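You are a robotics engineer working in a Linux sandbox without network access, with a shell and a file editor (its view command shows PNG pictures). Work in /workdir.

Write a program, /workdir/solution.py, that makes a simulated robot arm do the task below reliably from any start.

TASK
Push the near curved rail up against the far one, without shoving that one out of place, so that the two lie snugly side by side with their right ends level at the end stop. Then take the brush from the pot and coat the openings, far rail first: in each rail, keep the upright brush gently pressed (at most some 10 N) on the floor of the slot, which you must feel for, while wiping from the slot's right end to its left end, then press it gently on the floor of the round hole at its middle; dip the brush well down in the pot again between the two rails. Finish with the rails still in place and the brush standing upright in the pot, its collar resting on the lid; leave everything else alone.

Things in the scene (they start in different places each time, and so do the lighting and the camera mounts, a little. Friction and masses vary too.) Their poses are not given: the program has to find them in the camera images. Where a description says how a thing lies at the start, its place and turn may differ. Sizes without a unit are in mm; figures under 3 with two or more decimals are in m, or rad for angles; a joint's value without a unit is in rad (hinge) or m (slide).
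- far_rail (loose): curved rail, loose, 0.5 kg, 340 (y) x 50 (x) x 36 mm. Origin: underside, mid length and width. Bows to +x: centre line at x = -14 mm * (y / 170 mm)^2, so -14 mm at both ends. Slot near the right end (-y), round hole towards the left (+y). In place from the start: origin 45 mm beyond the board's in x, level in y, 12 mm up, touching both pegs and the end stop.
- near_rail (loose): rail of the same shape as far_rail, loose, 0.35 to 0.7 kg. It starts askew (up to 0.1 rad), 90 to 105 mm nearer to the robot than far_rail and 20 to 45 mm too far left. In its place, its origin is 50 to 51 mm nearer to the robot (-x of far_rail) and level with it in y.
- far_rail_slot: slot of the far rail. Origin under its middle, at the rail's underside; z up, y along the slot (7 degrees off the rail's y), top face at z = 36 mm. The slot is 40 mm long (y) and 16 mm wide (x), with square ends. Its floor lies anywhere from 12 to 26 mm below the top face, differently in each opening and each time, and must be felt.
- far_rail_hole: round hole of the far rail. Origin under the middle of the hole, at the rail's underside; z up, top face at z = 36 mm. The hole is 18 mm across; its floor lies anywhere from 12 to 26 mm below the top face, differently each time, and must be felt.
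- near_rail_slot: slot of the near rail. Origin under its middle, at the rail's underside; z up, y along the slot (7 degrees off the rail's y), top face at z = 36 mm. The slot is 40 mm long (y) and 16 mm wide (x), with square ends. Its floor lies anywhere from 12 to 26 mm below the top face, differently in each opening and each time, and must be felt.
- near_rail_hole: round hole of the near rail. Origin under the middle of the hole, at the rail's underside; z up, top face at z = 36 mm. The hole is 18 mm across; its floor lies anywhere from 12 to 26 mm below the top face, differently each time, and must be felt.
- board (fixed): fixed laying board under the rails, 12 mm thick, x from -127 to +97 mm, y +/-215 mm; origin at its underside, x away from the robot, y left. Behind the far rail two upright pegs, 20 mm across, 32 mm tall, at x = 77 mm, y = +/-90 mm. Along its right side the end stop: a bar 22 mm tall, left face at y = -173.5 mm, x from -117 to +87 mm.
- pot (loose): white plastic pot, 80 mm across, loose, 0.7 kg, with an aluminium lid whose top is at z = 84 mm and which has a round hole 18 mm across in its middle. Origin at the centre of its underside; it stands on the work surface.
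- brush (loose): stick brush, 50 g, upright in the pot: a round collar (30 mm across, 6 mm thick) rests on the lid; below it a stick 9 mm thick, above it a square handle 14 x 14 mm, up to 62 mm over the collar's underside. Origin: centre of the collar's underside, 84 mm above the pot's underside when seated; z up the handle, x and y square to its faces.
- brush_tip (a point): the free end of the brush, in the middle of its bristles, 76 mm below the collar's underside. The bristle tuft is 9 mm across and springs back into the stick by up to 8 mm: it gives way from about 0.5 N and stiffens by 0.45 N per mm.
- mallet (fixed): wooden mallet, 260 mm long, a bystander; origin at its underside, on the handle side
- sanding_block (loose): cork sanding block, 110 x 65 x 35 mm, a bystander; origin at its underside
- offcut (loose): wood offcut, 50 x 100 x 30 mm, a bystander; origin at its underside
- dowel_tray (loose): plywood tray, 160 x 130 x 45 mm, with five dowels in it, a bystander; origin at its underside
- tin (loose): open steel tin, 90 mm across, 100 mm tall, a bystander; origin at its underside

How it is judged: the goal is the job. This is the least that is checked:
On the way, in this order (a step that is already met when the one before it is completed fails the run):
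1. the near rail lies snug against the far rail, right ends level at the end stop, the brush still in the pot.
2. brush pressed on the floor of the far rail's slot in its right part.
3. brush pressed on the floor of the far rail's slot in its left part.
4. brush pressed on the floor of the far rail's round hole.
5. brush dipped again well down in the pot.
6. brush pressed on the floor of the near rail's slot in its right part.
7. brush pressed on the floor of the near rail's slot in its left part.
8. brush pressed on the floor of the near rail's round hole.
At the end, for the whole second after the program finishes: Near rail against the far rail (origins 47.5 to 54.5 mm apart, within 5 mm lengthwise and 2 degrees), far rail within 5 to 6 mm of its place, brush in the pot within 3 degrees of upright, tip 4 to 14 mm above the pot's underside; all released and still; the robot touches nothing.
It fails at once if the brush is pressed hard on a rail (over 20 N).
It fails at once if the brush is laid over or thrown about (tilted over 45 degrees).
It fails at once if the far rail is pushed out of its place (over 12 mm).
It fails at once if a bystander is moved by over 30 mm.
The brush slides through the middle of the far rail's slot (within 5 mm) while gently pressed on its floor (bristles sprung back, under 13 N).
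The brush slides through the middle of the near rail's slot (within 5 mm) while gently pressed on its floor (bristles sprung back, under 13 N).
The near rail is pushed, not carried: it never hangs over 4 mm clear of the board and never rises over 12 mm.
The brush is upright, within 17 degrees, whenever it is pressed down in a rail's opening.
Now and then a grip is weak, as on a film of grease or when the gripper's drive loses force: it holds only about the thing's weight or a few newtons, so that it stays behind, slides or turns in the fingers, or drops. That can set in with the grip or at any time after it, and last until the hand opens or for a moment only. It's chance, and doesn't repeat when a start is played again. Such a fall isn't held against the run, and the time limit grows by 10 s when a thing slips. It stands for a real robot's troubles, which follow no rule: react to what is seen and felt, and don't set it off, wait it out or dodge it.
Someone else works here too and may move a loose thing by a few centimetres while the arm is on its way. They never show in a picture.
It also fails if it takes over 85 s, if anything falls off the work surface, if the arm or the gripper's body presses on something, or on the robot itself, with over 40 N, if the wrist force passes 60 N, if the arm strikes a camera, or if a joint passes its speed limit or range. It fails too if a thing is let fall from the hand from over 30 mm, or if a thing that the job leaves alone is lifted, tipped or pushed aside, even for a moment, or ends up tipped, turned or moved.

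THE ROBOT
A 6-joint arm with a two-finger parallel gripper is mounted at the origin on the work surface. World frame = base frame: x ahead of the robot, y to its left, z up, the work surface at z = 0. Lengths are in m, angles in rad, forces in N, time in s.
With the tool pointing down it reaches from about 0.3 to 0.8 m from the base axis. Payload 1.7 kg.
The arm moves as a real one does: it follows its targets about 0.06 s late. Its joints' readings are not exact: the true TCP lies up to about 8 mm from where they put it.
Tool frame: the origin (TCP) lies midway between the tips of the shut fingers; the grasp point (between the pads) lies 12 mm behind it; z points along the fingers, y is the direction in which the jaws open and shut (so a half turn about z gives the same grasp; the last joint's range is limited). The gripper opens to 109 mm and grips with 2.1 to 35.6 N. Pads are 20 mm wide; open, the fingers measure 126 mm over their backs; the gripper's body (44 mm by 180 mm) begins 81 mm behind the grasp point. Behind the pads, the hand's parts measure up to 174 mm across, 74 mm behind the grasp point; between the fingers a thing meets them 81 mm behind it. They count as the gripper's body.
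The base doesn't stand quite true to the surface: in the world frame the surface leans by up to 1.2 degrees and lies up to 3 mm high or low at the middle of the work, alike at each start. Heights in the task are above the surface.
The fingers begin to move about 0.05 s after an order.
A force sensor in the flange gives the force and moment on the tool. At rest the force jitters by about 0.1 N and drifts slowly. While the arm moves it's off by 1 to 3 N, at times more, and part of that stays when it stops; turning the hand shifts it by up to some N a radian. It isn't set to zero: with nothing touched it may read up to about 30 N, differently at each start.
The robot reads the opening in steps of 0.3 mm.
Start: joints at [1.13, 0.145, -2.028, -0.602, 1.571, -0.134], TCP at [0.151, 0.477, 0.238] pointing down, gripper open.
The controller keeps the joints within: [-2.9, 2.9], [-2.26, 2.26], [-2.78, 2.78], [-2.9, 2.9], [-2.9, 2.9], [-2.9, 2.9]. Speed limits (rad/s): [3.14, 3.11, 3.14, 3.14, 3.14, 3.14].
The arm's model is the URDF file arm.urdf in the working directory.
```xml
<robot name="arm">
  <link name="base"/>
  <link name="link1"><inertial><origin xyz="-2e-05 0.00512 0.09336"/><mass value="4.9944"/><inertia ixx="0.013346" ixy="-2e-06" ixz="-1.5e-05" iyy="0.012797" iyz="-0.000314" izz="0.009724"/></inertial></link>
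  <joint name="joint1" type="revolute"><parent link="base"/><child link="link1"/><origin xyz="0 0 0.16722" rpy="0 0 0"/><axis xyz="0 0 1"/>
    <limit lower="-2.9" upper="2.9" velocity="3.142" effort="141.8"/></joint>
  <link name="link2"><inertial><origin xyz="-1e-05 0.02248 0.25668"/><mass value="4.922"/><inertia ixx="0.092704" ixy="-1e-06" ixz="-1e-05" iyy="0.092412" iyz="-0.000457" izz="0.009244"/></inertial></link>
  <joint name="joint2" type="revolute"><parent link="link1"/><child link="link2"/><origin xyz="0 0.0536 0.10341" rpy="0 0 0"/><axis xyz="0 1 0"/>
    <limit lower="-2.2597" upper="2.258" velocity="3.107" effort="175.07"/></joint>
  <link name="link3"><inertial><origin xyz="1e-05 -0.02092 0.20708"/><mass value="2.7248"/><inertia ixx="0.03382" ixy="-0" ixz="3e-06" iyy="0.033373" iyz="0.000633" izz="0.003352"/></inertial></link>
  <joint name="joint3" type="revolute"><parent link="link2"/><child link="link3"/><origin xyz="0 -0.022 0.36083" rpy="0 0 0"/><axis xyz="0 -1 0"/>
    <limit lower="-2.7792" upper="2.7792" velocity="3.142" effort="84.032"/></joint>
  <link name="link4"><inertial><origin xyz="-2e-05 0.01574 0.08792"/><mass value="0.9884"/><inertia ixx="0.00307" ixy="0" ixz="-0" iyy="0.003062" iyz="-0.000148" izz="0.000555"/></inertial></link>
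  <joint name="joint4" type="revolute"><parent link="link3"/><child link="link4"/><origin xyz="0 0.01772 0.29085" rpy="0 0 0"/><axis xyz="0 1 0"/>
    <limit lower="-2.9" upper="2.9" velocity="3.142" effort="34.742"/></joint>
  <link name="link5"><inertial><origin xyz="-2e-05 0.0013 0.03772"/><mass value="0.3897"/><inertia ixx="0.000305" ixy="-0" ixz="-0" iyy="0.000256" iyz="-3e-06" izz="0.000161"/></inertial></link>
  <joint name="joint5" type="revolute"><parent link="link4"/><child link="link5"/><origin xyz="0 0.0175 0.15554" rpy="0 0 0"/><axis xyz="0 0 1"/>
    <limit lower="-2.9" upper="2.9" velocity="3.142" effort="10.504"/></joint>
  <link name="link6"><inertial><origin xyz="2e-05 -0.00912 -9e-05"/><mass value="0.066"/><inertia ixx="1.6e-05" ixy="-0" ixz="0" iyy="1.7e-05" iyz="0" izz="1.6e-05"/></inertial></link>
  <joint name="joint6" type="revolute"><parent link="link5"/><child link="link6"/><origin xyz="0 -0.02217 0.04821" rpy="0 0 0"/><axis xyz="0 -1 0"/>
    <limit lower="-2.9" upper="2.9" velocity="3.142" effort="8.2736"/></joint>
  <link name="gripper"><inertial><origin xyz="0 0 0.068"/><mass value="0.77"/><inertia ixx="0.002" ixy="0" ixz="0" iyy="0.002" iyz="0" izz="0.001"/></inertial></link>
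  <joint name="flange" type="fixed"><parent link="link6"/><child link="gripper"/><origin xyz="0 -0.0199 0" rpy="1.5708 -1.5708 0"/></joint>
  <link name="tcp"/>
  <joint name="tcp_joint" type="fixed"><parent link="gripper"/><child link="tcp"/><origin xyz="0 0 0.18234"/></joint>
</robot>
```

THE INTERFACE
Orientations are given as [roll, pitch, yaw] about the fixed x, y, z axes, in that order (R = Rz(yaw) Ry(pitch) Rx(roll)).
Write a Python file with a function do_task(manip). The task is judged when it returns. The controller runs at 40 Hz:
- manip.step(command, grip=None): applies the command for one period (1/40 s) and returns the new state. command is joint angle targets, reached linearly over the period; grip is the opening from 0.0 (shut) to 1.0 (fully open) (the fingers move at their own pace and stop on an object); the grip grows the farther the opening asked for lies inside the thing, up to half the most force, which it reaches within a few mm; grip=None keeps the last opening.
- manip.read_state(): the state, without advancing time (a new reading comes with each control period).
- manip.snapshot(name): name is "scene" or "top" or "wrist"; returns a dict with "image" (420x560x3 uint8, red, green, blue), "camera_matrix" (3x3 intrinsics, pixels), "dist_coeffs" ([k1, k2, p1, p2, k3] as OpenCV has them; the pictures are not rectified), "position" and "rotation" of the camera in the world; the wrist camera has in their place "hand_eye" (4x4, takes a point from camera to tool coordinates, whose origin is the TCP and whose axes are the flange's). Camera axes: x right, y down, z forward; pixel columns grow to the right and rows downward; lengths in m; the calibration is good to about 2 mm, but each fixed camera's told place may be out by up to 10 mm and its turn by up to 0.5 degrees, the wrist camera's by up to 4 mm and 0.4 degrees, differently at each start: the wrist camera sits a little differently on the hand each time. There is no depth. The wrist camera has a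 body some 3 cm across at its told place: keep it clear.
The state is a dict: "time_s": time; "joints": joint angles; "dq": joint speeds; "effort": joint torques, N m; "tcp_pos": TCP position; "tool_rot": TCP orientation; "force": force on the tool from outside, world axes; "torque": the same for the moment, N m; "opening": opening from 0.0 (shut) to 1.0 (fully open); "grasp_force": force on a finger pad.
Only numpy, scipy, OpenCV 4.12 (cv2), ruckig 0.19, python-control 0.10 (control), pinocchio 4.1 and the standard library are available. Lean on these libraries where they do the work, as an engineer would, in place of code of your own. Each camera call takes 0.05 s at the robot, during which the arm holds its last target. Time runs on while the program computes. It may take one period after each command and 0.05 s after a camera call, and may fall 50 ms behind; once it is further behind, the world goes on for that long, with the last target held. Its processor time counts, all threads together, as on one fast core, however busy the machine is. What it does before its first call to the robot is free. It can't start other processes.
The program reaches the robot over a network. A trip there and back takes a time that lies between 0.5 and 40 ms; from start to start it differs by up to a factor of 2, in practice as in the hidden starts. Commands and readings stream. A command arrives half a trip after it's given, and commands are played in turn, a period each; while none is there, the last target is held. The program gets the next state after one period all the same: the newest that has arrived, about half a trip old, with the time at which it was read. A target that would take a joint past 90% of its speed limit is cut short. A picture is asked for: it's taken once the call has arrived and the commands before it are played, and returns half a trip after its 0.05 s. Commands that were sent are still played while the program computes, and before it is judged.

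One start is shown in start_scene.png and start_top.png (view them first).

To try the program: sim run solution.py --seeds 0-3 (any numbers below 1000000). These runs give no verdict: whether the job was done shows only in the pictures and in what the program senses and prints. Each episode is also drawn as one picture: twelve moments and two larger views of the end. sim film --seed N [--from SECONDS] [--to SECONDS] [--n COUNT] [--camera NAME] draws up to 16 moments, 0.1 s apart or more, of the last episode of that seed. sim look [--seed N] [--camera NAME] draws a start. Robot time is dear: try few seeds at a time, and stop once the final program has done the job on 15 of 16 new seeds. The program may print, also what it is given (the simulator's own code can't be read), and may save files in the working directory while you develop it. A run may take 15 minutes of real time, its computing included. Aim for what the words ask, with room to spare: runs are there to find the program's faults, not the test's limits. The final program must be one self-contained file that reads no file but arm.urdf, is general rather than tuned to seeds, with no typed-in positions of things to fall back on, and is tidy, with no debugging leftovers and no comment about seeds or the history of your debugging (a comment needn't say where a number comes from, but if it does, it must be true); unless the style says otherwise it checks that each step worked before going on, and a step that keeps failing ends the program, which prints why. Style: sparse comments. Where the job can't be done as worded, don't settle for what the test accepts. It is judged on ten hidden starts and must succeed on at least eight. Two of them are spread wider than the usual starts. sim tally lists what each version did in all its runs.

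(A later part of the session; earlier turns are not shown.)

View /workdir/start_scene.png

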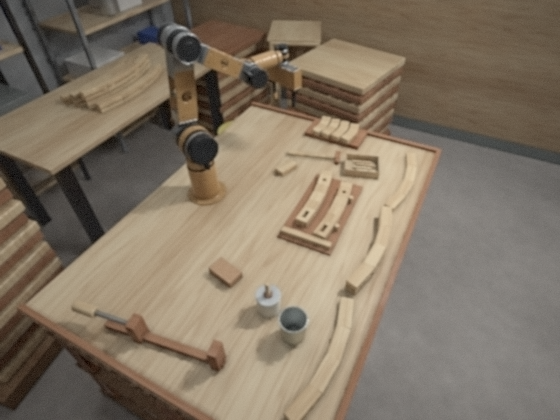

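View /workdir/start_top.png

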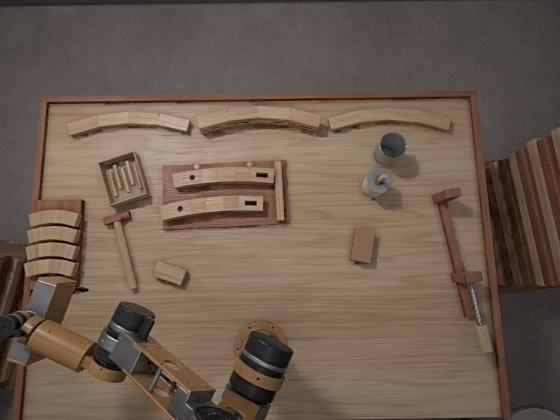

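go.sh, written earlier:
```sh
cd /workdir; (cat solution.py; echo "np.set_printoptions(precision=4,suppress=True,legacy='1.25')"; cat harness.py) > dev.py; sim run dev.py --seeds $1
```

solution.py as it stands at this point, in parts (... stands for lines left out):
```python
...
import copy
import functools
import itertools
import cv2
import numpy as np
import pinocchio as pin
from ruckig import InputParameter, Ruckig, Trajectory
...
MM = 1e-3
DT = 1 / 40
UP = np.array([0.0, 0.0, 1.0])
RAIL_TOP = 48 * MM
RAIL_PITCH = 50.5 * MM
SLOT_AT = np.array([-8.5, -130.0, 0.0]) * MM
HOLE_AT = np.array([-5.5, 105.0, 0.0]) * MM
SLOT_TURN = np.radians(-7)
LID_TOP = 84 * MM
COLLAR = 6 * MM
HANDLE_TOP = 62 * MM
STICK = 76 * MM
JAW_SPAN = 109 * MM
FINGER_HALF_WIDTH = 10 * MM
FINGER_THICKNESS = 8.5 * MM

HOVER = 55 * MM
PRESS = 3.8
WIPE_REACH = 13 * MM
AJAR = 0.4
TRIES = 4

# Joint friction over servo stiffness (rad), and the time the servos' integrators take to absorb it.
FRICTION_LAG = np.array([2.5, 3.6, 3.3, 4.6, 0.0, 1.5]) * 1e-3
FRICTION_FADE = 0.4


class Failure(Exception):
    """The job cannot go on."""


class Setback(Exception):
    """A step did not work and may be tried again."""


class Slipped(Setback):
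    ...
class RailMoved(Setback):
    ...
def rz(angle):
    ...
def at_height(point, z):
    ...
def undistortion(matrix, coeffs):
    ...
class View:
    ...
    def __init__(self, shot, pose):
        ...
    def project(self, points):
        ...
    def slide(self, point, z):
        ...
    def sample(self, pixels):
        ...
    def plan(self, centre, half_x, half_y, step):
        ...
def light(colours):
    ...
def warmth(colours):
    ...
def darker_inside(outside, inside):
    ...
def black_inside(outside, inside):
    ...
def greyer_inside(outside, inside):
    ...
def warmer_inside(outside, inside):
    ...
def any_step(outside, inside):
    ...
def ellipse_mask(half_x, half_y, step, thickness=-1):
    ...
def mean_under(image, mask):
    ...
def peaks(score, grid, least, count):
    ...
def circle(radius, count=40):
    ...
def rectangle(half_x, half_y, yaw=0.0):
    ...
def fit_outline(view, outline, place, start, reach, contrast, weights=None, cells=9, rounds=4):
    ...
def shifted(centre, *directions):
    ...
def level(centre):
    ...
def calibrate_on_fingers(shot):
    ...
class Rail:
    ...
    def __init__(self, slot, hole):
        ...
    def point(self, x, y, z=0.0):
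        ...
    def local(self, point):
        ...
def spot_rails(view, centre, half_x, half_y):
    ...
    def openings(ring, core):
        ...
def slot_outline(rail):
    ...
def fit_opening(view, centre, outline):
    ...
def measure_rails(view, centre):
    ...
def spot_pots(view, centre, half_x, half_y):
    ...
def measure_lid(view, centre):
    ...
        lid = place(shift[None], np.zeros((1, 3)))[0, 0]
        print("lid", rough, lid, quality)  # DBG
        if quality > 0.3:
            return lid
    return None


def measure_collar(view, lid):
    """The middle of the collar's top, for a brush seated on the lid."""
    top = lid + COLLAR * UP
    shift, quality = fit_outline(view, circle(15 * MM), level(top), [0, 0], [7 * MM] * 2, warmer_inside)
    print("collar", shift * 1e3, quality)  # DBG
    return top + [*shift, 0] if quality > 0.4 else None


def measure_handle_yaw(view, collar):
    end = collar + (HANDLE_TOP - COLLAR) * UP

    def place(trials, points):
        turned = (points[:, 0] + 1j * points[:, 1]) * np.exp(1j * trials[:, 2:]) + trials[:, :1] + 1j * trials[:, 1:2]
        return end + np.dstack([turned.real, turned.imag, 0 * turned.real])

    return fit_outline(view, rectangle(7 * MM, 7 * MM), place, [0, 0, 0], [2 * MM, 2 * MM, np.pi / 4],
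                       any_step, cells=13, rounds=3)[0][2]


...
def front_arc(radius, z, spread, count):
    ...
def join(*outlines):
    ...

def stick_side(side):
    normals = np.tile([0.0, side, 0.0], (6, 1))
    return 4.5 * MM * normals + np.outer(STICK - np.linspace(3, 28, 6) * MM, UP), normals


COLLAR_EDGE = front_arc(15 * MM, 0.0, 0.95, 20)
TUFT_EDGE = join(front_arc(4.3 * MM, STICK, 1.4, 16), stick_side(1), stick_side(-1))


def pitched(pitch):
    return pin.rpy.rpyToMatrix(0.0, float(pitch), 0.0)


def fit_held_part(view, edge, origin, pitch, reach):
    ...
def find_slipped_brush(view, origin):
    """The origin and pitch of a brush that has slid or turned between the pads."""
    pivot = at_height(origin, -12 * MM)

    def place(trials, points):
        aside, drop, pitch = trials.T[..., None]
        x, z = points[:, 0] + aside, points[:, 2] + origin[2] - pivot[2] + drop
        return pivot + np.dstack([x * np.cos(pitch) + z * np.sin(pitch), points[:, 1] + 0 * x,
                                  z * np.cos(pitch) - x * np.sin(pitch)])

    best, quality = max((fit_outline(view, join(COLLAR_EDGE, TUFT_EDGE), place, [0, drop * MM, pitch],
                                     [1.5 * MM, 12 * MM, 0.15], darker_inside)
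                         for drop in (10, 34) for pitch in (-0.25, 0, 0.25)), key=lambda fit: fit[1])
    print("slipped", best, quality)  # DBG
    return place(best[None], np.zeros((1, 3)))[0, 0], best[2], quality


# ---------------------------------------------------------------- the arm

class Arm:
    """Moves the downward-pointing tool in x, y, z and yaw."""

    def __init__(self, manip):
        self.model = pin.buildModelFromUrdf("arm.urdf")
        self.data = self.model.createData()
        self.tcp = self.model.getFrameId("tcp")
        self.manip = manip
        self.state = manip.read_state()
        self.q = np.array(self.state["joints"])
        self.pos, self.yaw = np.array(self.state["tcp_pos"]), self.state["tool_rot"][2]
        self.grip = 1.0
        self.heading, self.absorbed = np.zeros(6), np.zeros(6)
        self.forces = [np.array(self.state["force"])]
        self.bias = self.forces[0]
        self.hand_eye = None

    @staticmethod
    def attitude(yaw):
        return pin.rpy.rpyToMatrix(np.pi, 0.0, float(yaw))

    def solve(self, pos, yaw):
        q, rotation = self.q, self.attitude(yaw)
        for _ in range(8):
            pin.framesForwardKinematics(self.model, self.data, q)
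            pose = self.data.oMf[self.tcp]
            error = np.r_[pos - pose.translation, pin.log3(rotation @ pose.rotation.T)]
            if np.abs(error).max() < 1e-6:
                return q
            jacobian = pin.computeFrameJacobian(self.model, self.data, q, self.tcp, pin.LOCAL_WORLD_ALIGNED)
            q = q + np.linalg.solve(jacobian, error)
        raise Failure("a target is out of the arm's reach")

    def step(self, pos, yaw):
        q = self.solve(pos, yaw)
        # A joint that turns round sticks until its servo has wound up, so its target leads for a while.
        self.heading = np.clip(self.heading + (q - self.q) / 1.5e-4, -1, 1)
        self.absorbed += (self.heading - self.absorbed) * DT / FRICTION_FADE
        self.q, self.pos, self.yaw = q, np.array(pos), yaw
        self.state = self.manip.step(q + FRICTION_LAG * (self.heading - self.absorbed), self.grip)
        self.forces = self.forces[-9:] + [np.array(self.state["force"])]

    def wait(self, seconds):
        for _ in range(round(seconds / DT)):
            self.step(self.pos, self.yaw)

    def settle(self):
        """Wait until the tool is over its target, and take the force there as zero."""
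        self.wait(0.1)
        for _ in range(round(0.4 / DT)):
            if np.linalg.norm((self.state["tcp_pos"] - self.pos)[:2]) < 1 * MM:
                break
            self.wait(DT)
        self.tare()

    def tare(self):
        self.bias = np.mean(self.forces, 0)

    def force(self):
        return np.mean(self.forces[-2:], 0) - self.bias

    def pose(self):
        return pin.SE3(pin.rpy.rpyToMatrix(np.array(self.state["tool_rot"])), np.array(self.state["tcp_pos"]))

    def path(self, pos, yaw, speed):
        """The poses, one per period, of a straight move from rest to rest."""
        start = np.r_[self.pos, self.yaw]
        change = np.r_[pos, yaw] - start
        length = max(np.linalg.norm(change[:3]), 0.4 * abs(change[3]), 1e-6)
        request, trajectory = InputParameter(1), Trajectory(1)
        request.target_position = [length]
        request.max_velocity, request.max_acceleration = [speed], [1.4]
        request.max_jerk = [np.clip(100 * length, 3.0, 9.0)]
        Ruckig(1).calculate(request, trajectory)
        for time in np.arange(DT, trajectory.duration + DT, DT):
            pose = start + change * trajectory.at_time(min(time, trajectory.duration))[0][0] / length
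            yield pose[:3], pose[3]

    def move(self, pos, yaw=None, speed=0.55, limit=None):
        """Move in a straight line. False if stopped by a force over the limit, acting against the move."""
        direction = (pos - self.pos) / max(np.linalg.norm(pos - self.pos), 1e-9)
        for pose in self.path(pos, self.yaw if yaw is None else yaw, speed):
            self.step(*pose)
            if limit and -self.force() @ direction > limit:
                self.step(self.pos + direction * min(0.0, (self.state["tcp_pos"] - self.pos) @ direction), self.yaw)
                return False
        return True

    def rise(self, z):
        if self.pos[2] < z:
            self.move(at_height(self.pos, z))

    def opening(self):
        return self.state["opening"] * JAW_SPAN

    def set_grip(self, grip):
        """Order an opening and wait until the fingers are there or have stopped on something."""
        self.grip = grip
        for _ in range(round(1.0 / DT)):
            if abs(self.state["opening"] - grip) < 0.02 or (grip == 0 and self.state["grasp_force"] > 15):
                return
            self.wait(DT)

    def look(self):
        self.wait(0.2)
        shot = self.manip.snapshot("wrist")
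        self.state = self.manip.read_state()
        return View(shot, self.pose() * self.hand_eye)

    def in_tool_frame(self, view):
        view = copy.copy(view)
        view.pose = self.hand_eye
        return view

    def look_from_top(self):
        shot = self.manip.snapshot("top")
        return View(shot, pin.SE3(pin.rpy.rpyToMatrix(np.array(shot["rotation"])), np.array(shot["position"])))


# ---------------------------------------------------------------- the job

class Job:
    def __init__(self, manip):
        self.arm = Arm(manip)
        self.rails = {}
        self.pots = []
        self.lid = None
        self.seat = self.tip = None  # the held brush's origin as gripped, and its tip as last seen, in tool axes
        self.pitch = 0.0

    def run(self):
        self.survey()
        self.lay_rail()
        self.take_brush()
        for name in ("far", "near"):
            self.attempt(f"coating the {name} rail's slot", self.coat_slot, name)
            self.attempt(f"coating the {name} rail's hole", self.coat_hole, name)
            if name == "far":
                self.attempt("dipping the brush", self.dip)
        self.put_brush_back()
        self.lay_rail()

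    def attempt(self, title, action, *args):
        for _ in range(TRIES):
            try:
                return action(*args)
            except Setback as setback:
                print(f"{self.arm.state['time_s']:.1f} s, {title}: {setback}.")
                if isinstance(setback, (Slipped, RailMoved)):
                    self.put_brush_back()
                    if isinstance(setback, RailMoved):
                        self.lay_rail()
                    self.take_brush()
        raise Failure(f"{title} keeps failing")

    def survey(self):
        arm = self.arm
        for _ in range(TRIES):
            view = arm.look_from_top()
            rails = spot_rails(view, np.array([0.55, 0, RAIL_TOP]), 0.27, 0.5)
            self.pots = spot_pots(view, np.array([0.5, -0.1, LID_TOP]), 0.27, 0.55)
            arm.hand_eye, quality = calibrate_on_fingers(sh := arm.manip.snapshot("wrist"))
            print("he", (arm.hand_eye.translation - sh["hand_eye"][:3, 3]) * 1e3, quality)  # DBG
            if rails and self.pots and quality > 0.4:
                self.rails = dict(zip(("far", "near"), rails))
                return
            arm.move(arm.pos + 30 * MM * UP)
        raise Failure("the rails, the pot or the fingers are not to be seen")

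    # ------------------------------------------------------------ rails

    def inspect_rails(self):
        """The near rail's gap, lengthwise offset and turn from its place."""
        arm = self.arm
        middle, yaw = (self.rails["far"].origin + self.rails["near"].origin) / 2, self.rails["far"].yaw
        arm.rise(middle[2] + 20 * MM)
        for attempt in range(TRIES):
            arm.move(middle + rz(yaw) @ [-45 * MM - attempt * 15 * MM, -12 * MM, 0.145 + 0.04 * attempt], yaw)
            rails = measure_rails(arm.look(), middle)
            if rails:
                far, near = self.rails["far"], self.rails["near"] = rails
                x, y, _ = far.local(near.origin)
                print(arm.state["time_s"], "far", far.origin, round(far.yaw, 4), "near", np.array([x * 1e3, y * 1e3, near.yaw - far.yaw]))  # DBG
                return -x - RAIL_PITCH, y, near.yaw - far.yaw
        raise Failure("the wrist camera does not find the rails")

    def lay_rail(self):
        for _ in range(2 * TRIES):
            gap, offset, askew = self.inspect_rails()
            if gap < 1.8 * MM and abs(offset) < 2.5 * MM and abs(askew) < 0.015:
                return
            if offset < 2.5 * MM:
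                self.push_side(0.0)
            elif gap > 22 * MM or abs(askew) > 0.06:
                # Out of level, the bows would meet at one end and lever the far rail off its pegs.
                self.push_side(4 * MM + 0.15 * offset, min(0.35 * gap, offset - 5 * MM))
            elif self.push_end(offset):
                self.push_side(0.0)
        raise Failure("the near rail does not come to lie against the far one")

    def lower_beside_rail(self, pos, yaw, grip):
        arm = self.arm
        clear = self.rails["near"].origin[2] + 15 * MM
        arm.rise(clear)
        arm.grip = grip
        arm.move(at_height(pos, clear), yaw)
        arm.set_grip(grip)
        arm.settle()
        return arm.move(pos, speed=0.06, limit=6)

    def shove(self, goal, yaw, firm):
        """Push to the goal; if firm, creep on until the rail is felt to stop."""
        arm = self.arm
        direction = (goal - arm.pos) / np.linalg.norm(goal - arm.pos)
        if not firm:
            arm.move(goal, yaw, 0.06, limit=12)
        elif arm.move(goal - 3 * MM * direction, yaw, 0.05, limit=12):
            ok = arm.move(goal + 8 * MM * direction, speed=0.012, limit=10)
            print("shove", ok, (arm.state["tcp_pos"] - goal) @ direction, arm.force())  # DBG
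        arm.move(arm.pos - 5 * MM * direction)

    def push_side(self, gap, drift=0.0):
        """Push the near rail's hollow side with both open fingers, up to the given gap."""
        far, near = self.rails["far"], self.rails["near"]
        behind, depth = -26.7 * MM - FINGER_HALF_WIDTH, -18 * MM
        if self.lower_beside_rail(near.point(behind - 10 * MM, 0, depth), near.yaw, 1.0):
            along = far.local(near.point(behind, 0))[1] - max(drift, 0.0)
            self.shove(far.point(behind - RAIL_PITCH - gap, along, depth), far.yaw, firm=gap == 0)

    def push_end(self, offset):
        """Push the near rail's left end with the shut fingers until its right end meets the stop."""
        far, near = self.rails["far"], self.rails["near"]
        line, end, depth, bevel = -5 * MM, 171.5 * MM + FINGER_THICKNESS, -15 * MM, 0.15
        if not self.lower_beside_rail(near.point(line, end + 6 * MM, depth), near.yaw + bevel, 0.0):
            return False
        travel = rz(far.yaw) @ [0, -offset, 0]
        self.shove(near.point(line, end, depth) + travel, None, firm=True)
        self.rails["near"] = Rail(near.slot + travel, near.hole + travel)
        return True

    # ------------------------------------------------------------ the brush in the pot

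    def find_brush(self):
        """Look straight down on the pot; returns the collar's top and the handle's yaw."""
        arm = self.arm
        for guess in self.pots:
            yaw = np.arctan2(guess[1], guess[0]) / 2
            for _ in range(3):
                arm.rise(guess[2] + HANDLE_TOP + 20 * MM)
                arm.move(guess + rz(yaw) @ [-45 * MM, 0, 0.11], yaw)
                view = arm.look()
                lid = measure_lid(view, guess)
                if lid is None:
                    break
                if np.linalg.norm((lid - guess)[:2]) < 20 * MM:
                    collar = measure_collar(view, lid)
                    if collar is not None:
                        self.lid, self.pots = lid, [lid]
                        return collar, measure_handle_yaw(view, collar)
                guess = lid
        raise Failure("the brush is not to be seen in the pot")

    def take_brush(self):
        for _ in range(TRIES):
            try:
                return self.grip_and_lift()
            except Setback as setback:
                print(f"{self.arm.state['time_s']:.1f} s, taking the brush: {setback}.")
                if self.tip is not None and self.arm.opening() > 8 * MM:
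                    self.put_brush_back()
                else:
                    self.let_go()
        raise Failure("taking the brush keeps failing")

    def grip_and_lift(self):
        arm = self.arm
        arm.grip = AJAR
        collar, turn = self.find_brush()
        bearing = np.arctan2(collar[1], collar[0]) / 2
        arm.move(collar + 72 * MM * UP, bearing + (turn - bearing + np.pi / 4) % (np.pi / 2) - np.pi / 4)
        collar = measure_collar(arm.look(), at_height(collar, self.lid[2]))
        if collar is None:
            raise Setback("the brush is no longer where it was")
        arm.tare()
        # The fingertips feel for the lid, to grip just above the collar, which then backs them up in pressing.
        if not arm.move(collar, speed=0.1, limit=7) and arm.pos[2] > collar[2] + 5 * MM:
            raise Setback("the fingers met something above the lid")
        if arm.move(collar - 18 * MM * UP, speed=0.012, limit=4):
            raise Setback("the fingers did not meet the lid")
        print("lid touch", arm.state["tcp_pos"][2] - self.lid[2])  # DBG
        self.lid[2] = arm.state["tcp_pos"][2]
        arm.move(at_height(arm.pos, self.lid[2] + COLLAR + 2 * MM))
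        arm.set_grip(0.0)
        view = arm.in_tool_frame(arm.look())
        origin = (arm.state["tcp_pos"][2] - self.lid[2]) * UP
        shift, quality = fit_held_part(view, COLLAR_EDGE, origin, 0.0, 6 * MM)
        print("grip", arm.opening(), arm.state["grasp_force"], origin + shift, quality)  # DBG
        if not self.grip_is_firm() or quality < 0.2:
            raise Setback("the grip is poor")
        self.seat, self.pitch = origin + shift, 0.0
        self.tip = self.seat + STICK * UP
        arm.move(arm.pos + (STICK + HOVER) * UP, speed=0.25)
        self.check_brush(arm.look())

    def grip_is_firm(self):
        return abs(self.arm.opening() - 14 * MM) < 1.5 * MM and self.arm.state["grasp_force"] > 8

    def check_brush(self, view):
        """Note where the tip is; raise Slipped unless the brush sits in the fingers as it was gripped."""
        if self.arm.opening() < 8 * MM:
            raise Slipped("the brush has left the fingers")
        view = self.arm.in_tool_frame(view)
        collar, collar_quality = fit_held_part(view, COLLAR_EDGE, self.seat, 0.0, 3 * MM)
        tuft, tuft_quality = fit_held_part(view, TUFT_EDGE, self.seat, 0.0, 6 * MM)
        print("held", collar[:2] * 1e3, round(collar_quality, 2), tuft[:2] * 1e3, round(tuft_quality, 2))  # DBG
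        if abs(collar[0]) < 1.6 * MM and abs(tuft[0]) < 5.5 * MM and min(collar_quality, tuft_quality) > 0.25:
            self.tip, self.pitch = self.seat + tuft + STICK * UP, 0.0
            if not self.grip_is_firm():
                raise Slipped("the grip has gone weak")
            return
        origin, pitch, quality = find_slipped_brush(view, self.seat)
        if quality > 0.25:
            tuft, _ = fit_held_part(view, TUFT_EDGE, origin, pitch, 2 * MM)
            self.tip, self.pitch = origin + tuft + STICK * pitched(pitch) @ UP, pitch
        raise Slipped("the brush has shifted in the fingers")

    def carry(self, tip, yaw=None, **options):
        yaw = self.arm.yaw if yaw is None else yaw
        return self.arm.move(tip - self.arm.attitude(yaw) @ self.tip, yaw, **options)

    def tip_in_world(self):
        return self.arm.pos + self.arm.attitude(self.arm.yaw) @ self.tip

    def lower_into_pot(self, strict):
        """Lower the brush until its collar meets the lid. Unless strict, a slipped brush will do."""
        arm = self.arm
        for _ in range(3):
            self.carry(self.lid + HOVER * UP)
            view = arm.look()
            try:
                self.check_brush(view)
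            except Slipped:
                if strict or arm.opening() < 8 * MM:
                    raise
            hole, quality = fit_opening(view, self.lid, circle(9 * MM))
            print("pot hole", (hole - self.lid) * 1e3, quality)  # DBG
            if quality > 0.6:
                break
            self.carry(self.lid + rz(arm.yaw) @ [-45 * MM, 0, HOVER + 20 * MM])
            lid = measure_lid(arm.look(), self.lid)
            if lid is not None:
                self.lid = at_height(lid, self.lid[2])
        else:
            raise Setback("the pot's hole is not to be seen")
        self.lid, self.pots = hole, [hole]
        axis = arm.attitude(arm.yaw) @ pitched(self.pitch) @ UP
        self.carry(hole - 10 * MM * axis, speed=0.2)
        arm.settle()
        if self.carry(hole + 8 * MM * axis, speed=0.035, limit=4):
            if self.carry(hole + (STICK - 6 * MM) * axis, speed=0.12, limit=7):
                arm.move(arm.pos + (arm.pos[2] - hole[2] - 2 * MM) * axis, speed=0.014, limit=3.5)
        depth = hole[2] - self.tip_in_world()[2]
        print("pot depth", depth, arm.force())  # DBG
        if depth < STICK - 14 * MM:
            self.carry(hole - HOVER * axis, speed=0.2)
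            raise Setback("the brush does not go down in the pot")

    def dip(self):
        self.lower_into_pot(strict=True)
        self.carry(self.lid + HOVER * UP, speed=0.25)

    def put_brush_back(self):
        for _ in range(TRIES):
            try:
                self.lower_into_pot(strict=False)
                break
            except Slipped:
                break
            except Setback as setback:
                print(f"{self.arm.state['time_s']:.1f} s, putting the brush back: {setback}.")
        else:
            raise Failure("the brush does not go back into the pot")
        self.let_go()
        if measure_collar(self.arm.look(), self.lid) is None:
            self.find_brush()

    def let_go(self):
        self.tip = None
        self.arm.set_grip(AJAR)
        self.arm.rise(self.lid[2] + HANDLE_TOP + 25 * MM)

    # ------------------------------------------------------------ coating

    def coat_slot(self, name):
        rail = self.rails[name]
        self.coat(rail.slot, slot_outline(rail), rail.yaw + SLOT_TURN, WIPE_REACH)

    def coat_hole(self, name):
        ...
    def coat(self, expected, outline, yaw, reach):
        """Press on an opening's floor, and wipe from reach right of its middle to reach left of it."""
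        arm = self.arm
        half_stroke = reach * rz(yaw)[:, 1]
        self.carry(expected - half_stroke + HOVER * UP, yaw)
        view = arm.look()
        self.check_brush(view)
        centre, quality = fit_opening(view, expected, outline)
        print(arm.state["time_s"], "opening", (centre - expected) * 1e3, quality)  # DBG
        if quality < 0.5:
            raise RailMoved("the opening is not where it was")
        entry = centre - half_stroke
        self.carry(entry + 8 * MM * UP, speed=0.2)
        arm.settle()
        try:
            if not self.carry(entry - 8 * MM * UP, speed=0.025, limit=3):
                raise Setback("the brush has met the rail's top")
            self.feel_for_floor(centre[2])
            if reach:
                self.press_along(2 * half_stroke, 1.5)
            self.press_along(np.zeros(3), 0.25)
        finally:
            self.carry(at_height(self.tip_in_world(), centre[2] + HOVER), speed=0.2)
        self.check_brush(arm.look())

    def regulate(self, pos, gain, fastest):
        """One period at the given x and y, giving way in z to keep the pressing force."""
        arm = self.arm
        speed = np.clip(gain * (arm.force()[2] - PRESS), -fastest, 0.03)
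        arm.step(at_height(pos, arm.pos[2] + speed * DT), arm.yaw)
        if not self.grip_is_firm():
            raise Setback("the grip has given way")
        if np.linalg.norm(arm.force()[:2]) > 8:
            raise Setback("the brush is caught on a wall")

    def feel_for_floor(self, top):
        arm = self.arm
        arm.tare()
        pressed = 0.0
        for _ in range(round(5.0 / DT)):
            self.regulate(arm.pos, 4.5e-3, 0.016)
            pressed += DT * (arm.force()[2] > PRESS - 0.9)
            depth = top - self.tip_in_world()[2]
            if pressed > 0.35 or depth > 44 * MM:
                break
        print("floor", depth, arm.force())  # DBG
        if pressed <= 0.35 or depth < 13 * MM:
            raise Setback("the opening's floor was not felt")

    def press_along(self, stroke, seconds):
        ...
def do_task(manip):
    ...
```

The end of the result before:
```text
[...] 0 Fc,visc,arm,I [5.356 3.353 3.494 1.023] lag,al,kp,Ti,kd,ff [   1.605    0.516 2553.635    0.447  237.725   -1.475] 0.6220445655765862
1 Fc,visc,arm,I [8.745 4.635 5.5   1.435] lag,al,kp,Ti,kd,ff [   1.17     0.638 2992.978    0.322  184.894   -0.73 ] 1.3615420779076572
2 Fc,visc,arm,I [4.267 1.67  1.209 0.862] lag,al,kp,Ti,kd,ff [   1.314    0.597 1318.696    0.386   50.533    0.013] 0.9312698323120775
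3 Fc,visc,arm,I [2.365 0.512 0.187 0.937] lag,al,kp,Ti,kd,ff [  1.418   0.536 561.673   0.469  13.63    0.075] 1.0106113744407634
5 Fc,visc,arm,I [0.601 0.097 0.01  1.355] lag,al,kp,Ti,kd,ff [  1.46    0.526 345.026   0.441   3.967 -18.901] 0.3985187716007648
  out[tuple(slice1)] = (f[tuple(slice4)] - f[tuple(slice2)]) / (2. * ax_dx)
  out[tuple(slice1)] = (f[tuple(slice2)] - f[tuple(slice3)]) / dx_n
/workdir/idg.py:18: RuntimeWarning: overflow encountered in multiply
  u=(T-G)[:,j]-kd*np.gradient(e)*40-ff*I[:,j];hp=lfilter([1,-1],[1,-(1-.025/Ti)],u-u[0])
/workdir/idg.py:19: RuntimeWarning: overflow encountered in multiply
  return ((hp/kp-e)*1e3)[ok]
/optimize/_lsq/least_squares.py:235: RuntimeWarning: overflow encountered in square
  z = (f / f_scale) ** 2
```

```bash
cd /workdir; python - <<'E'
s=open('solution.py').read()
def rep(a,b):
    global s
    assert a in s,a
    s=s.replace(a,b)
def between(a,b,new):
    global s
    i=s.index(a);j=s.index(b,i);s=s[:i]+new+s[j:]
between("# Joint friction over","\n\nclass Failure",'''# Each joint's friction (rad) and inertia (s^2) over its servo's stiffness, and its integrator's time (s).
FRICTION_LAG = np.array([2.2, 3.0, 3.1, 4.1, 0.0, 1.6]) * 1e-3
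INERTIA_LAG = np.array([1.8, 2.4, 1.4, 0.5, 0.0, 0.0]) * 1e-3
INTEGRATOR_TIME = np.array([0.38, 0.3, 0.41, 0.44, 0.44, 0.44])
''')
between("    def step(self, pos, yaw)","    def wait",'''    def step(self, pos, yaw, smooth=False):
        q = self.solve(pos, yaw)
        stride = q - self.q
        # The target leads by what friction and inertia would make the joint lag, until the servo has wound up.
        self.heading = np.clip(self.heading + stride / 1.5e-4, -1, 1)
        lag = FRICTION_LAG * self.heading + smooth * INERTIA_LAG * np.clip((stride - self.stride) / DT**2, -6, 6)
        self.absorbed += (lag - self.absorbed) * DT / INTEGRATOR_TIME
        self.q, self.stride, self.pos, self.yaw = q, stride * smooth, np.array(pos), yaw
        self.state = self.manip.step(q + lag - self.absorbed, self.grip)
        self.forces = self.forces[-9:] + [np.array(self.state["force"])]

''')
rep("self.heading, self.absorbed = np.zeros(6), np.zeros(6)","self.stride, self.heading, self.absorbed = np.zeros((3, 6))")
rep("self.step(*pose)","self.step(*pose, smooth=True)")
between("def measure_collar","def measure_handle_yaw",'''def measure_collar(view, lid):
    """The middle of the collar's top, for a brush seated on the lid."""
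    top = lid + COLLAR * UP
    points, normals = circle(15 * MM)
    points[(normals * (view.pose.translation - top - points)).sum(1) > 0, 2] = -COLLAR
    shift, quality = fit_outline(view, (points, normals), level(top), [0, 0], [7 * MM] * 2, warmer_inside)
    print("collar", shift * 1e3, quality)  # DBG
    return top + [*shift, 0] if quality > 0.35 else None


''')
rep("TUFT_EDGE = join(front_arc(4.3 * MM, STICK, 1.4, 16), stick_side(1), stick_side(-1))",
"TUFT_EDGE = front_arc(4.3 * MM, STICK - 3 * MM, 1.5, 20)\nBRUSH_EDGE = join(COLLAR_EDGE, TUFT_EDGE, stick_side(1), stick_side(-1))")
rep("join(COLLAR_EDGE, TUFT_EDGE), place","BRUSH_EDGE, place")
rep('''        self.pitch = 0.0

    def run''','''        self.pitch = 0.0
        self.tip_seen = False

    def run''')
between("                if isinstance(setback, (Slipped","        raise Failure(f\"{title}",'''                if isinstance(setback, Slipped):
                    self.dip(regrip=True)
                elif isinstance(setback, RailMoved):
                    self.put_brush_back()
                    self.lay_rail()
                    self.take_brush()
''')
rep('''                self.attempt("dipping the brush", self.dip)''','''                self.dip()''')
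rep('''print(f"{self.arm.state['time_s']:.1f} s, {title}: {setback}.")''','self.report(title, setback)')
rep('''    def attempt(''','''    def report(self, title, setback):
        print(f"{self.arm.state['time_s']:.1f} s, {title}: {setback}.")

    def attempt(''')
between("    def take_brush(self)","    # ------------------------------------------------------------ coating",'''    def take_brush(self, beside=False):
        """Grip the seated brush and lift it out. The open fingers may be beside its handle already."""
        for _ in range(2 * TRIES):
            try:
                if not (beside and self.centre_on_handle()):
                    self.reach_for_handle()
                self.close_on_handle()
                self.lift_brush()
                return
            except Setback as setback:
                self.report("taking the brush", setback)
                held = isinstance(setback, Slipped) and self.holding()
                if held and self.tip is not None:
                    self.seat_brush()
                self.let_go()
                beside = held
        raise Failure("taking the brush keeps failing")

    def reach_for_handle(self):
        arm = self.arm
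        arm.grip = AJAR
        collar, turn = self.find_brush()
        bearing = np.arctan2(collar[1], collar[0]) / 2
        arm.move(collar + 72 * MM * UP, bearing + (turn - bearing + np.pi / 4) % (np.pi / 2) - np.pi / 4)
        collar = measure_collar(arm.look(), at_height(collar, self.lid[2]))
        if collar is None:
            raise Setback("the brush is no longer where it was")
        arm.tare()
        # The fingertips feel for the lid, to grip just above the collar, which then backs them up in pressing.
        if not arm.move(collar, speed=0.1, limit=7) and arm.pos[2] > collar[2] + 5 * MM:
            raise Setback("the fingers met something above the lid")
        if arm.move(collar - 18 * MM * UP, speed=0.012, limit=4):
            raise Setback("the fingers did not meet the lid")
        print("lid touch", arm.state["tcp_pos"][2] - self.lid[2])  # DBG
        self.lid[2] = arm.state["tcp_pos"][2]
        arm.move(at_height(collar, self.lid[2] + COLLAR + GRIP_GAP))

    def centre_on_handle(self):
        collar = measure_collar(self.arm.look(), self.lid)
        return collar is not None and self.arm.move(collar + GRIP_GAP * UP, speed=0.05, limit=7)

    def close_on_handle(self):
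        arm = self.arm
        arm.set_grip(0.0)
        view = arm.in_tool_frame(arm.look())
        origin = (arm.state["tcp_pos"][2] - self.lid[2]) * UP
        shift, quality = fit_held_part(view, COLLAR_EDGE, origin, 0.0, 6 * MM)
        print("grip", arm.opening(), arm.state["grasp_force"], origin + shift, quality)  # DBG
        if abs(arm.opening() - HANDLE) > 1.5 * MM or quality < 0.15:
            raise Setback("the handle is not square between the fingers")
        if not self.grip_is_firm():
            raise Slipped("the grip is weak")
        self.seat, self.pitch, self.tip_seen = origin + shift, 0.0, False
        self.tip = self.seat + STICK * UP

    def lift_brush(self):
        self.carry(self.lid + HOVER * UP, speed=0.25)
        self.check_brush(self.arm.look(), over_pot=True)

    def let_go(self):
        self.tip = None
        self.arm.set_grip(AJAR)

    def holding(self):
        return self.arm.opening() > 8 * MM

    def grip_is_firm(self):
        return abs(self.arm.opening() - HANDLE) < 1.5 * MM and self.arm.state["grasp_force"] > 10

    def check_brush(self, view, over_pot=False):
        """Note where the tip is; raise Slipped unless the brush sits in the fingers as it did."""
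        if not self.holding():
            raise Slipped("the brush has left the fingers")
        view = self.arm.in_tool_frame(view)
        tuft, tuft_quality = fit_held_part(view, TUFT_EDGE, self.tip - STICK * UP, 0.0, 7 * MM)
        tuft_stayed = abs(tuft[0]) < (1.5 if self.tip_seen else 3.5) * MM and tuft_quality > 0.3
        steady = tuft_stayed
        print("held", tuft[:2] * 1e3, round(tuft_quality, 2))  # DBG
        if over_pot:
            # The grey tuft may fade against the lid, as the brown collar does against the board.
            collar, collar_quality = fit_held_part(view, COLLAR_EDGE, self.seat, 0.0, 4 * MM)
            print("  collar", collar[:2] * 1e3, round(collar_quality, 2))  # DBG
            if collar_quality > 0.4:
                steady = abs(collar[0]) < 1 * MM and (tuft_stayed or tuft_quality < 0.4)
        if not steady:
            raise Slipped("the brush has shifted in the fingers")
        if tuft_stayed:
            self.tip, self.tip_seen = self.tip + tuft, True
        if not self.grip_is_firm():
            raise Slipped("the grip has gone weak")

    def relocate_tip(self, view):
        view = self.arm.in_tool_frame(view)
        origin, pitch, quality = find_slipped_brush(view, self.seat)
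        if quality > 0.25:
            tuft, quality = fit_held_part(view, TUFT_EDGE, origin, pitch, 1.5 * MM)
            self.tip, self.pitch = origin + (quality > 0.3) * tuft + STICK * pitched(pitch) @ UP, pitch

    def carry(self, tip, yaw=None, **options):
        yaw = self.arm.yaw if yaw is None else yaw
        return self.arm.move(tip - self.arm.attitude(yaw) @ self.tip, yaw, **options)

    def tip_in_world(self):
        return self.arm.pos + self.arm.attitude(self.arm.yaw) @ self.tip

    def seat_brush(self):
        """Lower the brush into the pot until its collar meets the lid. True if it sat steady in the fingers."""
        arm, steady = self.arm, True
        for _ in range(TRIES):
            # Hovering to one side shows the tuft and the hole apart, however the brush has slipped.
            self.carry(self.lid + rz(arm.yaw) @ [0, 18 * MM, HOVER])
            view = arm.look()
            try:
                self.check_brush(view, over_pot=True)
            except Slipped as slip:
                self.report("over the pot", slip)
                if not self.holding():
                    return False
                steady = False
                self.relocate_tip(view)
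            hole, quality = fit_opening(view, self.lid, circle(9 * MM))
            print("pot hole", (hole - self.lid) * 1e3, quality)  # DBG
            if quality < 0.6:
                self.find_pot_again()
            elif self.lower_into(hole):
                return steady
        raise Failure("the brush does not go into the pot")

    def find_pot_again(self):
        self.report("over the pot", "the hole is not where it was")
        self.carry(self.lid + rz(self.arm.yaw) @ [-45 * MM, 0, HOVER + 20 * MM])
        lid = measure_lid(self.arm.look(), self.lid)
        if lid is not None:
            self.lid = at_height(lid, self.lid[2])

    def lower_into(self, hole):
        arm = self.arm
        self.lid, self.pots = hole, [hole]
        axis = arm.attitude(arm.yaw) @ pitched(self.pitch) @ UP
        self.carry(hole - 12 * MM * axis, speed=0.2)
        arm.settle()
        if self.carry(hole + 8 * MM * axis, speed=0.04, limit=4):
            if self.carry(hole + (STICK - 5 * MM) * axis, speed=0.14, limit=7):
                arm.move(arm.pos + (arm.pos[2] - hole[2] - 2 * MM) * axis, speed=0.015, limit=3.5)
        depth = hole[2] - self.tip_in_world()[2]
        print("pot depth", depth, arm.force())  # DBG
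        if depth > STICK - 14 * MM:
            return True
        self.report("lowering the brush", "it does not go down in the pot")
        self.carry(hole - HOVER * axis, speed=0.2)
        return False

    def dip(self, regrip=False):
        if self.holding() and self.seat_brush() and not regrip:
            self.carry(self.lid + HOVER * UP, speed=0.25)
        else:
            held = self.holding()
            self.let_go()
            self.take_brush(beside=held)

    def put_brush_back(self):
        if self.holding():
            self.seat_brush()
        self.let_go()
        self.arm.rise(self.lid[2] + HANDLE_TOP + 25 * MM)
        if measure_collar(self.arm.look(), self.lid) is None:
            self.find_brush()

''')
rep("STICK = 76 * MM","HANDLE = 14 * MM\nSTICK = 76 * MM")
rep("HOVER = 55 * MM","HOVER = 55 * MM\nGRIP_GAP = 1.5 * MM")
rep('''speed=0.2)
        self.check_brush(arm.look())

    def regulate''','''speed=0.2)

    def regulate''')
rep('raise Setback("the grip has given way")','raise Slipped("the grip has given way")')
rep("self.regulate(arm.pos, 4.5e-3, 0.016)","self.regulate(arm.pos, 5.5e-3, 0.018)")
rep("speed=0.025, limit=3)","speed=0.03, limit=3.5)")
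open('solution.py','w').write(s)
E
cat > t7.py <<'E'
from solution import *
import pickle,time,sys
np.set_printoptions(precision=2,suppress=True)
for f in sys.argv[1:]:
  st,sn=pickle.load(open(f,'rb'));he,_=calibrate_on_fingers(sn[1]);print(f)
  for i,s in enumerate(sn):
    if s['name']=='wrist' and s['state']['opening']<.3 and s['state']['tcp_pos'][2]>.17:
        v=View(s,he);o=np.array([-.0015,0,.0099]);a=fit_held_part(v,COLLAR_EDGE,o,0,.004);b=fit_held_part(v,TUFT_EDGE,o,0,.007)
        print(i,round(s['state']['time_s']),'pot' if s['state']['tcp_pos'][2]>.2 else 'rail',a[0][:2]*1e3,round(a[1],2),b[0][:2]*1e3,round(b[1],2))
E
python t7.py logs/217743287.pk logs/217693985.pk; sh go.sh 3-5 | grep -v "rails 0"
```

```text
logs/217743287.pk
8 23 pot [ 0.   -0.16] 0.66 [ 0.15 -0.78] 0.71
9 25 rail [ 0.   -0.16] 0.67 [ 0.15 -0.47] 0.56
10 31 rail [ 0.08 -0.26] 0.66 [ 0.15 -0.52] 0.59
11 32 rail [ 0.   -0.16] 0.68 [ 0.15 -0.57] 0.58
12 36 rail [ 0.   -0.36] 0.68 [ 0.15 -0.63] 0.55
13 38 pot [ 0.   -0.16] 0.67 [ 0.   -0.68] 0.67
14 43 rail [-0.25 -0.  ] 0.25 [ 0.   -0.63] 0.64
15 49 rail [-0.25  0.16] 0.28 [ 0.   -0.68] 0.68
16 51 rail [-1.08  1.35] 0.21 [ 0.15 -0.68] 0.7
17 52 pot [-0.17 -0.05] 0.58 [ 0.15 -0.73] 0.72
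18 53 pot [ 0.   -0.21] 0.59 [ 0.15 -0.63] 0.6
19 54 pot [ 0.  -0.1] 0.66 [-0.15 -0.63] 0.6
24 65 pot [ 0.83 -0.36] 0.67 [ 0.   -0.26] 0.47
25 66 rail [-2.75 -1.72] 0.19 [ 0.88 -0.52] 0.71
26 68 pot [ 0.83 -0.21] 0.64 [ 0.88 -0.36] 0.68
31 78 pot [-0.25 -0.21] 0.66 [-0.15 -0.78] 0.72
32 80 rail [-0.58  0.26] 0.24 [-0.15 -0.73] 0.69
33 81 pot [-0.33  0.  ] 0.58 [-0.15 -0.73] 0.72
34 82 pot [-0.25 -0.1 ] 0.6 [-0.15 -0.68] 0.6
35 83 pot [-0.25 -0.05] 0.65 [-0.58 -0.57] 0.58
40 93 pot [-0.5  -0.21] 0.65 [-0.44 -0.78] 0.72
logs/217693985.pk
8 24 pot [-0.67 -0.1 ] 0.73 [-0.15 -0.1 ] 0.78
9 25 rail [-0.83  0.36] 0.76 [-0.29 -0.05] 0.84
10 32 rail [-0.75 -0.21] 0.79 [-0.29 -0.16] 0.84
11 33 rail [-0.75 -0.05] 0.86 [-0.29 -0.05] 0.81
12 38 rail [-0.75 -0.16] 0.85 [-0.15 -0.05] 0.82
13 39 pot [-0.67 -0.16] 0.81 [-0.29 -0.1 ] 0.8
14 44 rail [-0.75 -0.  ] 0.6 [-0.15 -0.16] 0.78
15 51 rail [-0.75  0.16] 0.65 [-0.15 -0.05] 0.78
16 52 rail [-0.75 -0.1 ] 0.66 [-0.15 -0.1 ] 0.76
17 57 rail [-0.67  0.  ] 0.67 [-0.15 -0.05] 0.76
18 59 pot [-0.67 -0.05] 0.81 [-0.15 -0.1 ] 0.8
seed 3: ran (62.9 s, 0.37 s of it while the program computed)
  peaks (forces smoothed over 0.04 s; joint_speed as a share of its limit): {'wrist_N': 23.12, 'joint_speed': 0.49}
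  printed:
    he [-0.6732 -0.5625  1.0476] 0.86897314
    2.4333 far [ 0.5861 -0.0952  0.0471] 0.017 near [-94.2394  23.0328   0.0565]
    7.375 far [ 0.5857 -0.0951  0.0464] 0.017 near [-57.282    9.9075   0.0053]
    shove False 0.004309679884081897 [-0.1733 11.7375 -1.0337]
    shove False 0.00021021852475065853 [-18.4362   4.1014  15.8823]
    16.9167 far [ 0.5859 -0.0952  0.0467] 0.017 near [-50.6642  -0.7578   0.0005]
    lid [ 0.382 -0.406  0.084] [ 0.3813 -0.4032  0.085 ] 0.5301567
    collar [-0.4375 -0.2187] 0.57786137
    collar [-0.2188 -0.2188] 0.57854563
    lid touch -0.0017722444935312776
    grip 0.013845945945945943 3.9664337038993835 [0.     0.0005 0.0084] 0.54121864
    22.2 s, taking the brush: the grip is weak.
    collar [-0.6562 -0.6562] 0.5718373
    grip 0.013845945945945943 24.06375181482872 [ 0.0004 -0.0002  0.0058] 0.56598556
    held [ 0.4375 -0.2604] 0.7
      collar [-0.0833  0.    ] 0.65
    held [0.     0.1562] 0.59
    26.0 opening [0.25  0.625 0.   ] 0.787956779456053
    floor 0.0279143375729574 [0.0606 0.2684 3.4786]
    press [2.8495 3.2379 3.6839 4.2983]
    press [3.4178 3.4213 3.4522 3.5026]
    held [ 0.     -0.0521] 0.56
    32.85 opening [ 0.    -1.875  0.   ] 0.7911557423573679
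    floor 0.02157390954627003 [-0.5328 -1.3047  3.7323]
    press [3.7489 3.7701 3.902  4.0649]
    held [ 0.     -0.0521] 0.71
      collar [0.     0.0521] 0.65
    pot hole [-0.375  0.125  0.   ] 0.8591655058543674
    pot depth 0.07598259107050788 [-0.6294  1.5357  9.2108]
    held [0. 0.] 0.68
    43.1333 opening [0.125 1.    0.   ] 0.8403234776367983
    floor 0.029995473845215753 [-0.0572  0.0502  3.7108]
    press [3.0426 3.3467 3.654  4.146 ]
    press [3.2185 3.2871 3.3826 3.5113]
    held [0.     0.0521] 0.7
    50.2333 opening [ 0.125 -1.25   0.   ] 0.8087846929604184
    floor 0.027819530797062703 [-0.6749  0.5532  3.9142]
    press [3.4103 3.4392 3.5709 3.7258]
    held [ 0.     -0.0521] 0.71
      collar [-0.0833  0.    ] 0.63
    pot hole [0. 0. 0.] 0.8504812100562413
    pot depth 0.07598088497409679 [-2.1067  1.4384  8.2531]
    collar [0.2188 3.9375] 0.59679335
    61.4583 far [ 0.5861 -0.0953  0.047 ] 0.017 near [-50.6641  -0.7579   0.0005]
    Done.
    log /workdir/logs/218087908.pk t 61.4
seed 4: ran (61.23 s, 0.42 s of it while the program computed)
  peaks (forces smoothed over 0.04 s; joint_speed as a share of its limit): {'wrist_N': 20.4, 'joint_speed': 0.46}
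  printed:
    he [-1.2919 -0.6871 -3.5892] 0.8884514
    2.275 far [ 0.6032 -0.0344  0.0468] -0.0498 near [-91.9501  33.6986   0.046 ]
    7.1917 far [ 0.6028 -0.0346  0.046 ] -0.0503 near [-59.5945  21.5334   0.0081]
    shove False 0.003673150183684237 [ 0.4587 11.572  -2.3182]
    shove False 0.0007628559286098203 [-15.6293   5.7238  13.7724]
    17.2333 far [ 0.6026 -0.0344  0.0464] -0.05 near [-50.362   -0.7528   0.0022]
    lid [ 0.44  -0.312  0.084] [ 0.4357 -0.313   0.0855] 0.5207638
    collar [ 0.2188 -0.6562] 0.58920324
    collar [ 0.     -0.2187] 0.55458534
    lid touch -0.0021242396396023017
    grip 0.013845945945945943 17.792815268039703 [-0.0005 -0.0003  0.0084] 0.54756796
    held [ 0.     -0.3125] 0.91
      collar [-0.0833 -0.1563] 0.69
    held [0.1458 0.0521] 0.87
    24.9667 opening [-0.125  0.25   0.   ] 0.837040469593892
    floor 0.02299118008949655 [ 0.1957 -0.1388  3.1359]
    press [2.5314 2.9043 3.3168 4.2776]
    press [2.5766 2.6015 2.6681 2.8423]
    held [0. 0.] 0.86
    31.5333 opening [ 1.    -1.625  0.   ] 0.844816894830812
    floor 0.021724970972691354 [ 0.4309 -0.5875  3.4803]
    press [3.2911 3.3349 3.3872 3.5902]
    held [-0.1458 -0.0521] 0.91
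      collar [-0.0833 -0.0521] 0.7
    pot hole [ 0.    -0.875  0.   ] 0.8764638883971144
    pot depth 0.07606591251819524 [-0.8852  0.8253  8.4159]
    held [0.     0.0521] 0.89
    41.7417 opening [-0.25   0.625  0.   ] 0.8854037473508787
    floor 0.02641316955870253 [-0.1909  0.6097  3.6275]
    press [2.6168 2.9682 3.5118 4.0009]
    press [3.6257 3.6601 3.7288 3.8673]
    held [0. 0.] 0.89
    48.5333 opening [ 1.  -1.5  0. ] 0.8739939223287939
    floor 0.029660384198514494 [ 0.1283 -0.569   3.4914]
    press [3.3815 3.4082 3.5887 3.6436]
    held [0. 0.] 0.91
      collar [-0.0833 -0.1042] 0.7
    pot hole [ 0.    -0.125  0.   ] 0.8775737414659234
    pot depth 0.07606560350772741 [-0.302   0.8464  7.7104]
    collar [ 0.6563 -0.4375] 0.5538497
    59.7083 far [ 0.6029 -0.0344  0.0465] -0.0506 near [-50.4768  -0.9081   0.0027]
    Done.
    log /workdir/logs/218077797.pk t 59.6
seed 5: ran (66.54 s, 0.33 s of it while the program computed)
  peaks (forces smoothed over 0.04 s; joint_speed as a share of its limit): {'wrist_N': 21.83, 'joint_speed': 0.44}
  printed:
    he [-3.2035 -1.3745 -2.036 ] 0.8578876
    2.2583 far [0.628  0.0212 0.0467] -0.0268 near [-104.1189   45.022    -0.0032]
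    7.325 far [0.6278 0.0212 0.0459] -0.0262 near [-60.657   29.6382   0.0016]
    shove False 0.0024915575800729247 [ 0.2556 11.0192 -1.714 ]
    shove False 0.00024275547388137982 [-17.7344   4.1776  15.9754]
    17.4917 far [0.6278 0.0213 0.0464] -0.0287 near [-50.2511  -0.8687   0.0017]
    lid [ 0.54  -0.334  0.084] [ 0.5359 -0.334   0.0858] 0.55490893
    collar [ 0.     -0.2188] 0.6701396
    collar [ 0.     -0.2188] 0.57648665
    lid touch -0.0023320057254064136
    grip 0.014175611325611324 1.2687101773917675 [-0.0023  0.0007  0.0084] 0.530239
    22.8 s, taking the brush: the grip is weak.
    collar [-0.2187 -0.6562] 0.47880682
    grip 0.013845945945945943 13.373646587133408 [-0.0011  0.0008  0.0073] 0.5067761
    held [ 1.8958 -0.7812] 0.84
      collar [ 0.     -0.3646] 0.78
    held [0.1458 0.0521] 0.81
    26.5333 opening [1.    1.125 0.   ] 0.7939532668697296
    floor 0.02228782992586928 [-0.2398  0.2558  3.7785]
    press [2.4126 3.1863 3.751  4.2515]
    press [2.7096 2.9356 3.2084 3.6698]
    held [1.4583 0.1042] 0.83
    33.2 opening [ 0.25  -0.875  0.   ] 0.9020945541733366
    floor 0.029884896747770992 [ 0.2731 -0.5299  3.2774]
    press [3.2233 3.2859 3.4066 3.4628]
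    held [1.6042 0.    ] 0.88
      collar [ 2.0833 -0.8333] 0.71
    39.4 s, over the pot: the brush has shifted in the fingers.
    slipped [-0.0005  0.0059  0.0422] 0.69229764
    pot hole [ 0.125 -0.125  0.   ] 0.901466845647497
    pot depth 0.08320011269844803 [-1.1063  1.5056  7.5613]
    collar [1.0938 3.5   ] 0.49912128
    grip 0.014505276705276704 17.79727214248851 [-0.0015  0.0005  0.0075] 0.512485
    held [ 1.8958 -0.5208] 0.84
      collar [0.25   0.2083] 0.75
    held [0. 0.] 0.85
    46.6333 opening [0.375 1.625 0.   ] 0.8819738479138032
    floor 0.02515842258570855 [-1.1853 -0.3756  3.4025]
    press [2.8188 3.0415 3.5703 4.6162]
    press [3.572  3.6597 3.7593 3.8287]
    held [0. 0.] 0.88
    53.375 opening [ 0. -1.  0.] 0.9034573031732939
    floor 0.029243443357660256 [-0.0246 -0.0662  3.4687]
    press [3.235  3.2352 3.444  3.6138]
    held [0. 0.] 0.86
      collar [0.1667 0.1042] 0.78
    pot hole [ 0.    -0.125  0.   ] 0.8970814330619619
    pot depth 0.07606273559685088 [-0.9498  1.2057  6.5169]
    collar [ 0.4375 -0.2188] 0.5941807
    65.15 far [0.628  0.0214 0.0467] -0.0282 near [-50.334   -0.8481   0.0011]
    Done.
    log /workdir/logs/218101086.pk t 65.1
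seed 3 drawn, picture: /workdir/pics/film_9_3.png
seed 4 drawn, picture: /workdir/pics/film_9_4.png
seed 5 drawn, picture: /workdir/pics/film_9_5.png
3 run
```

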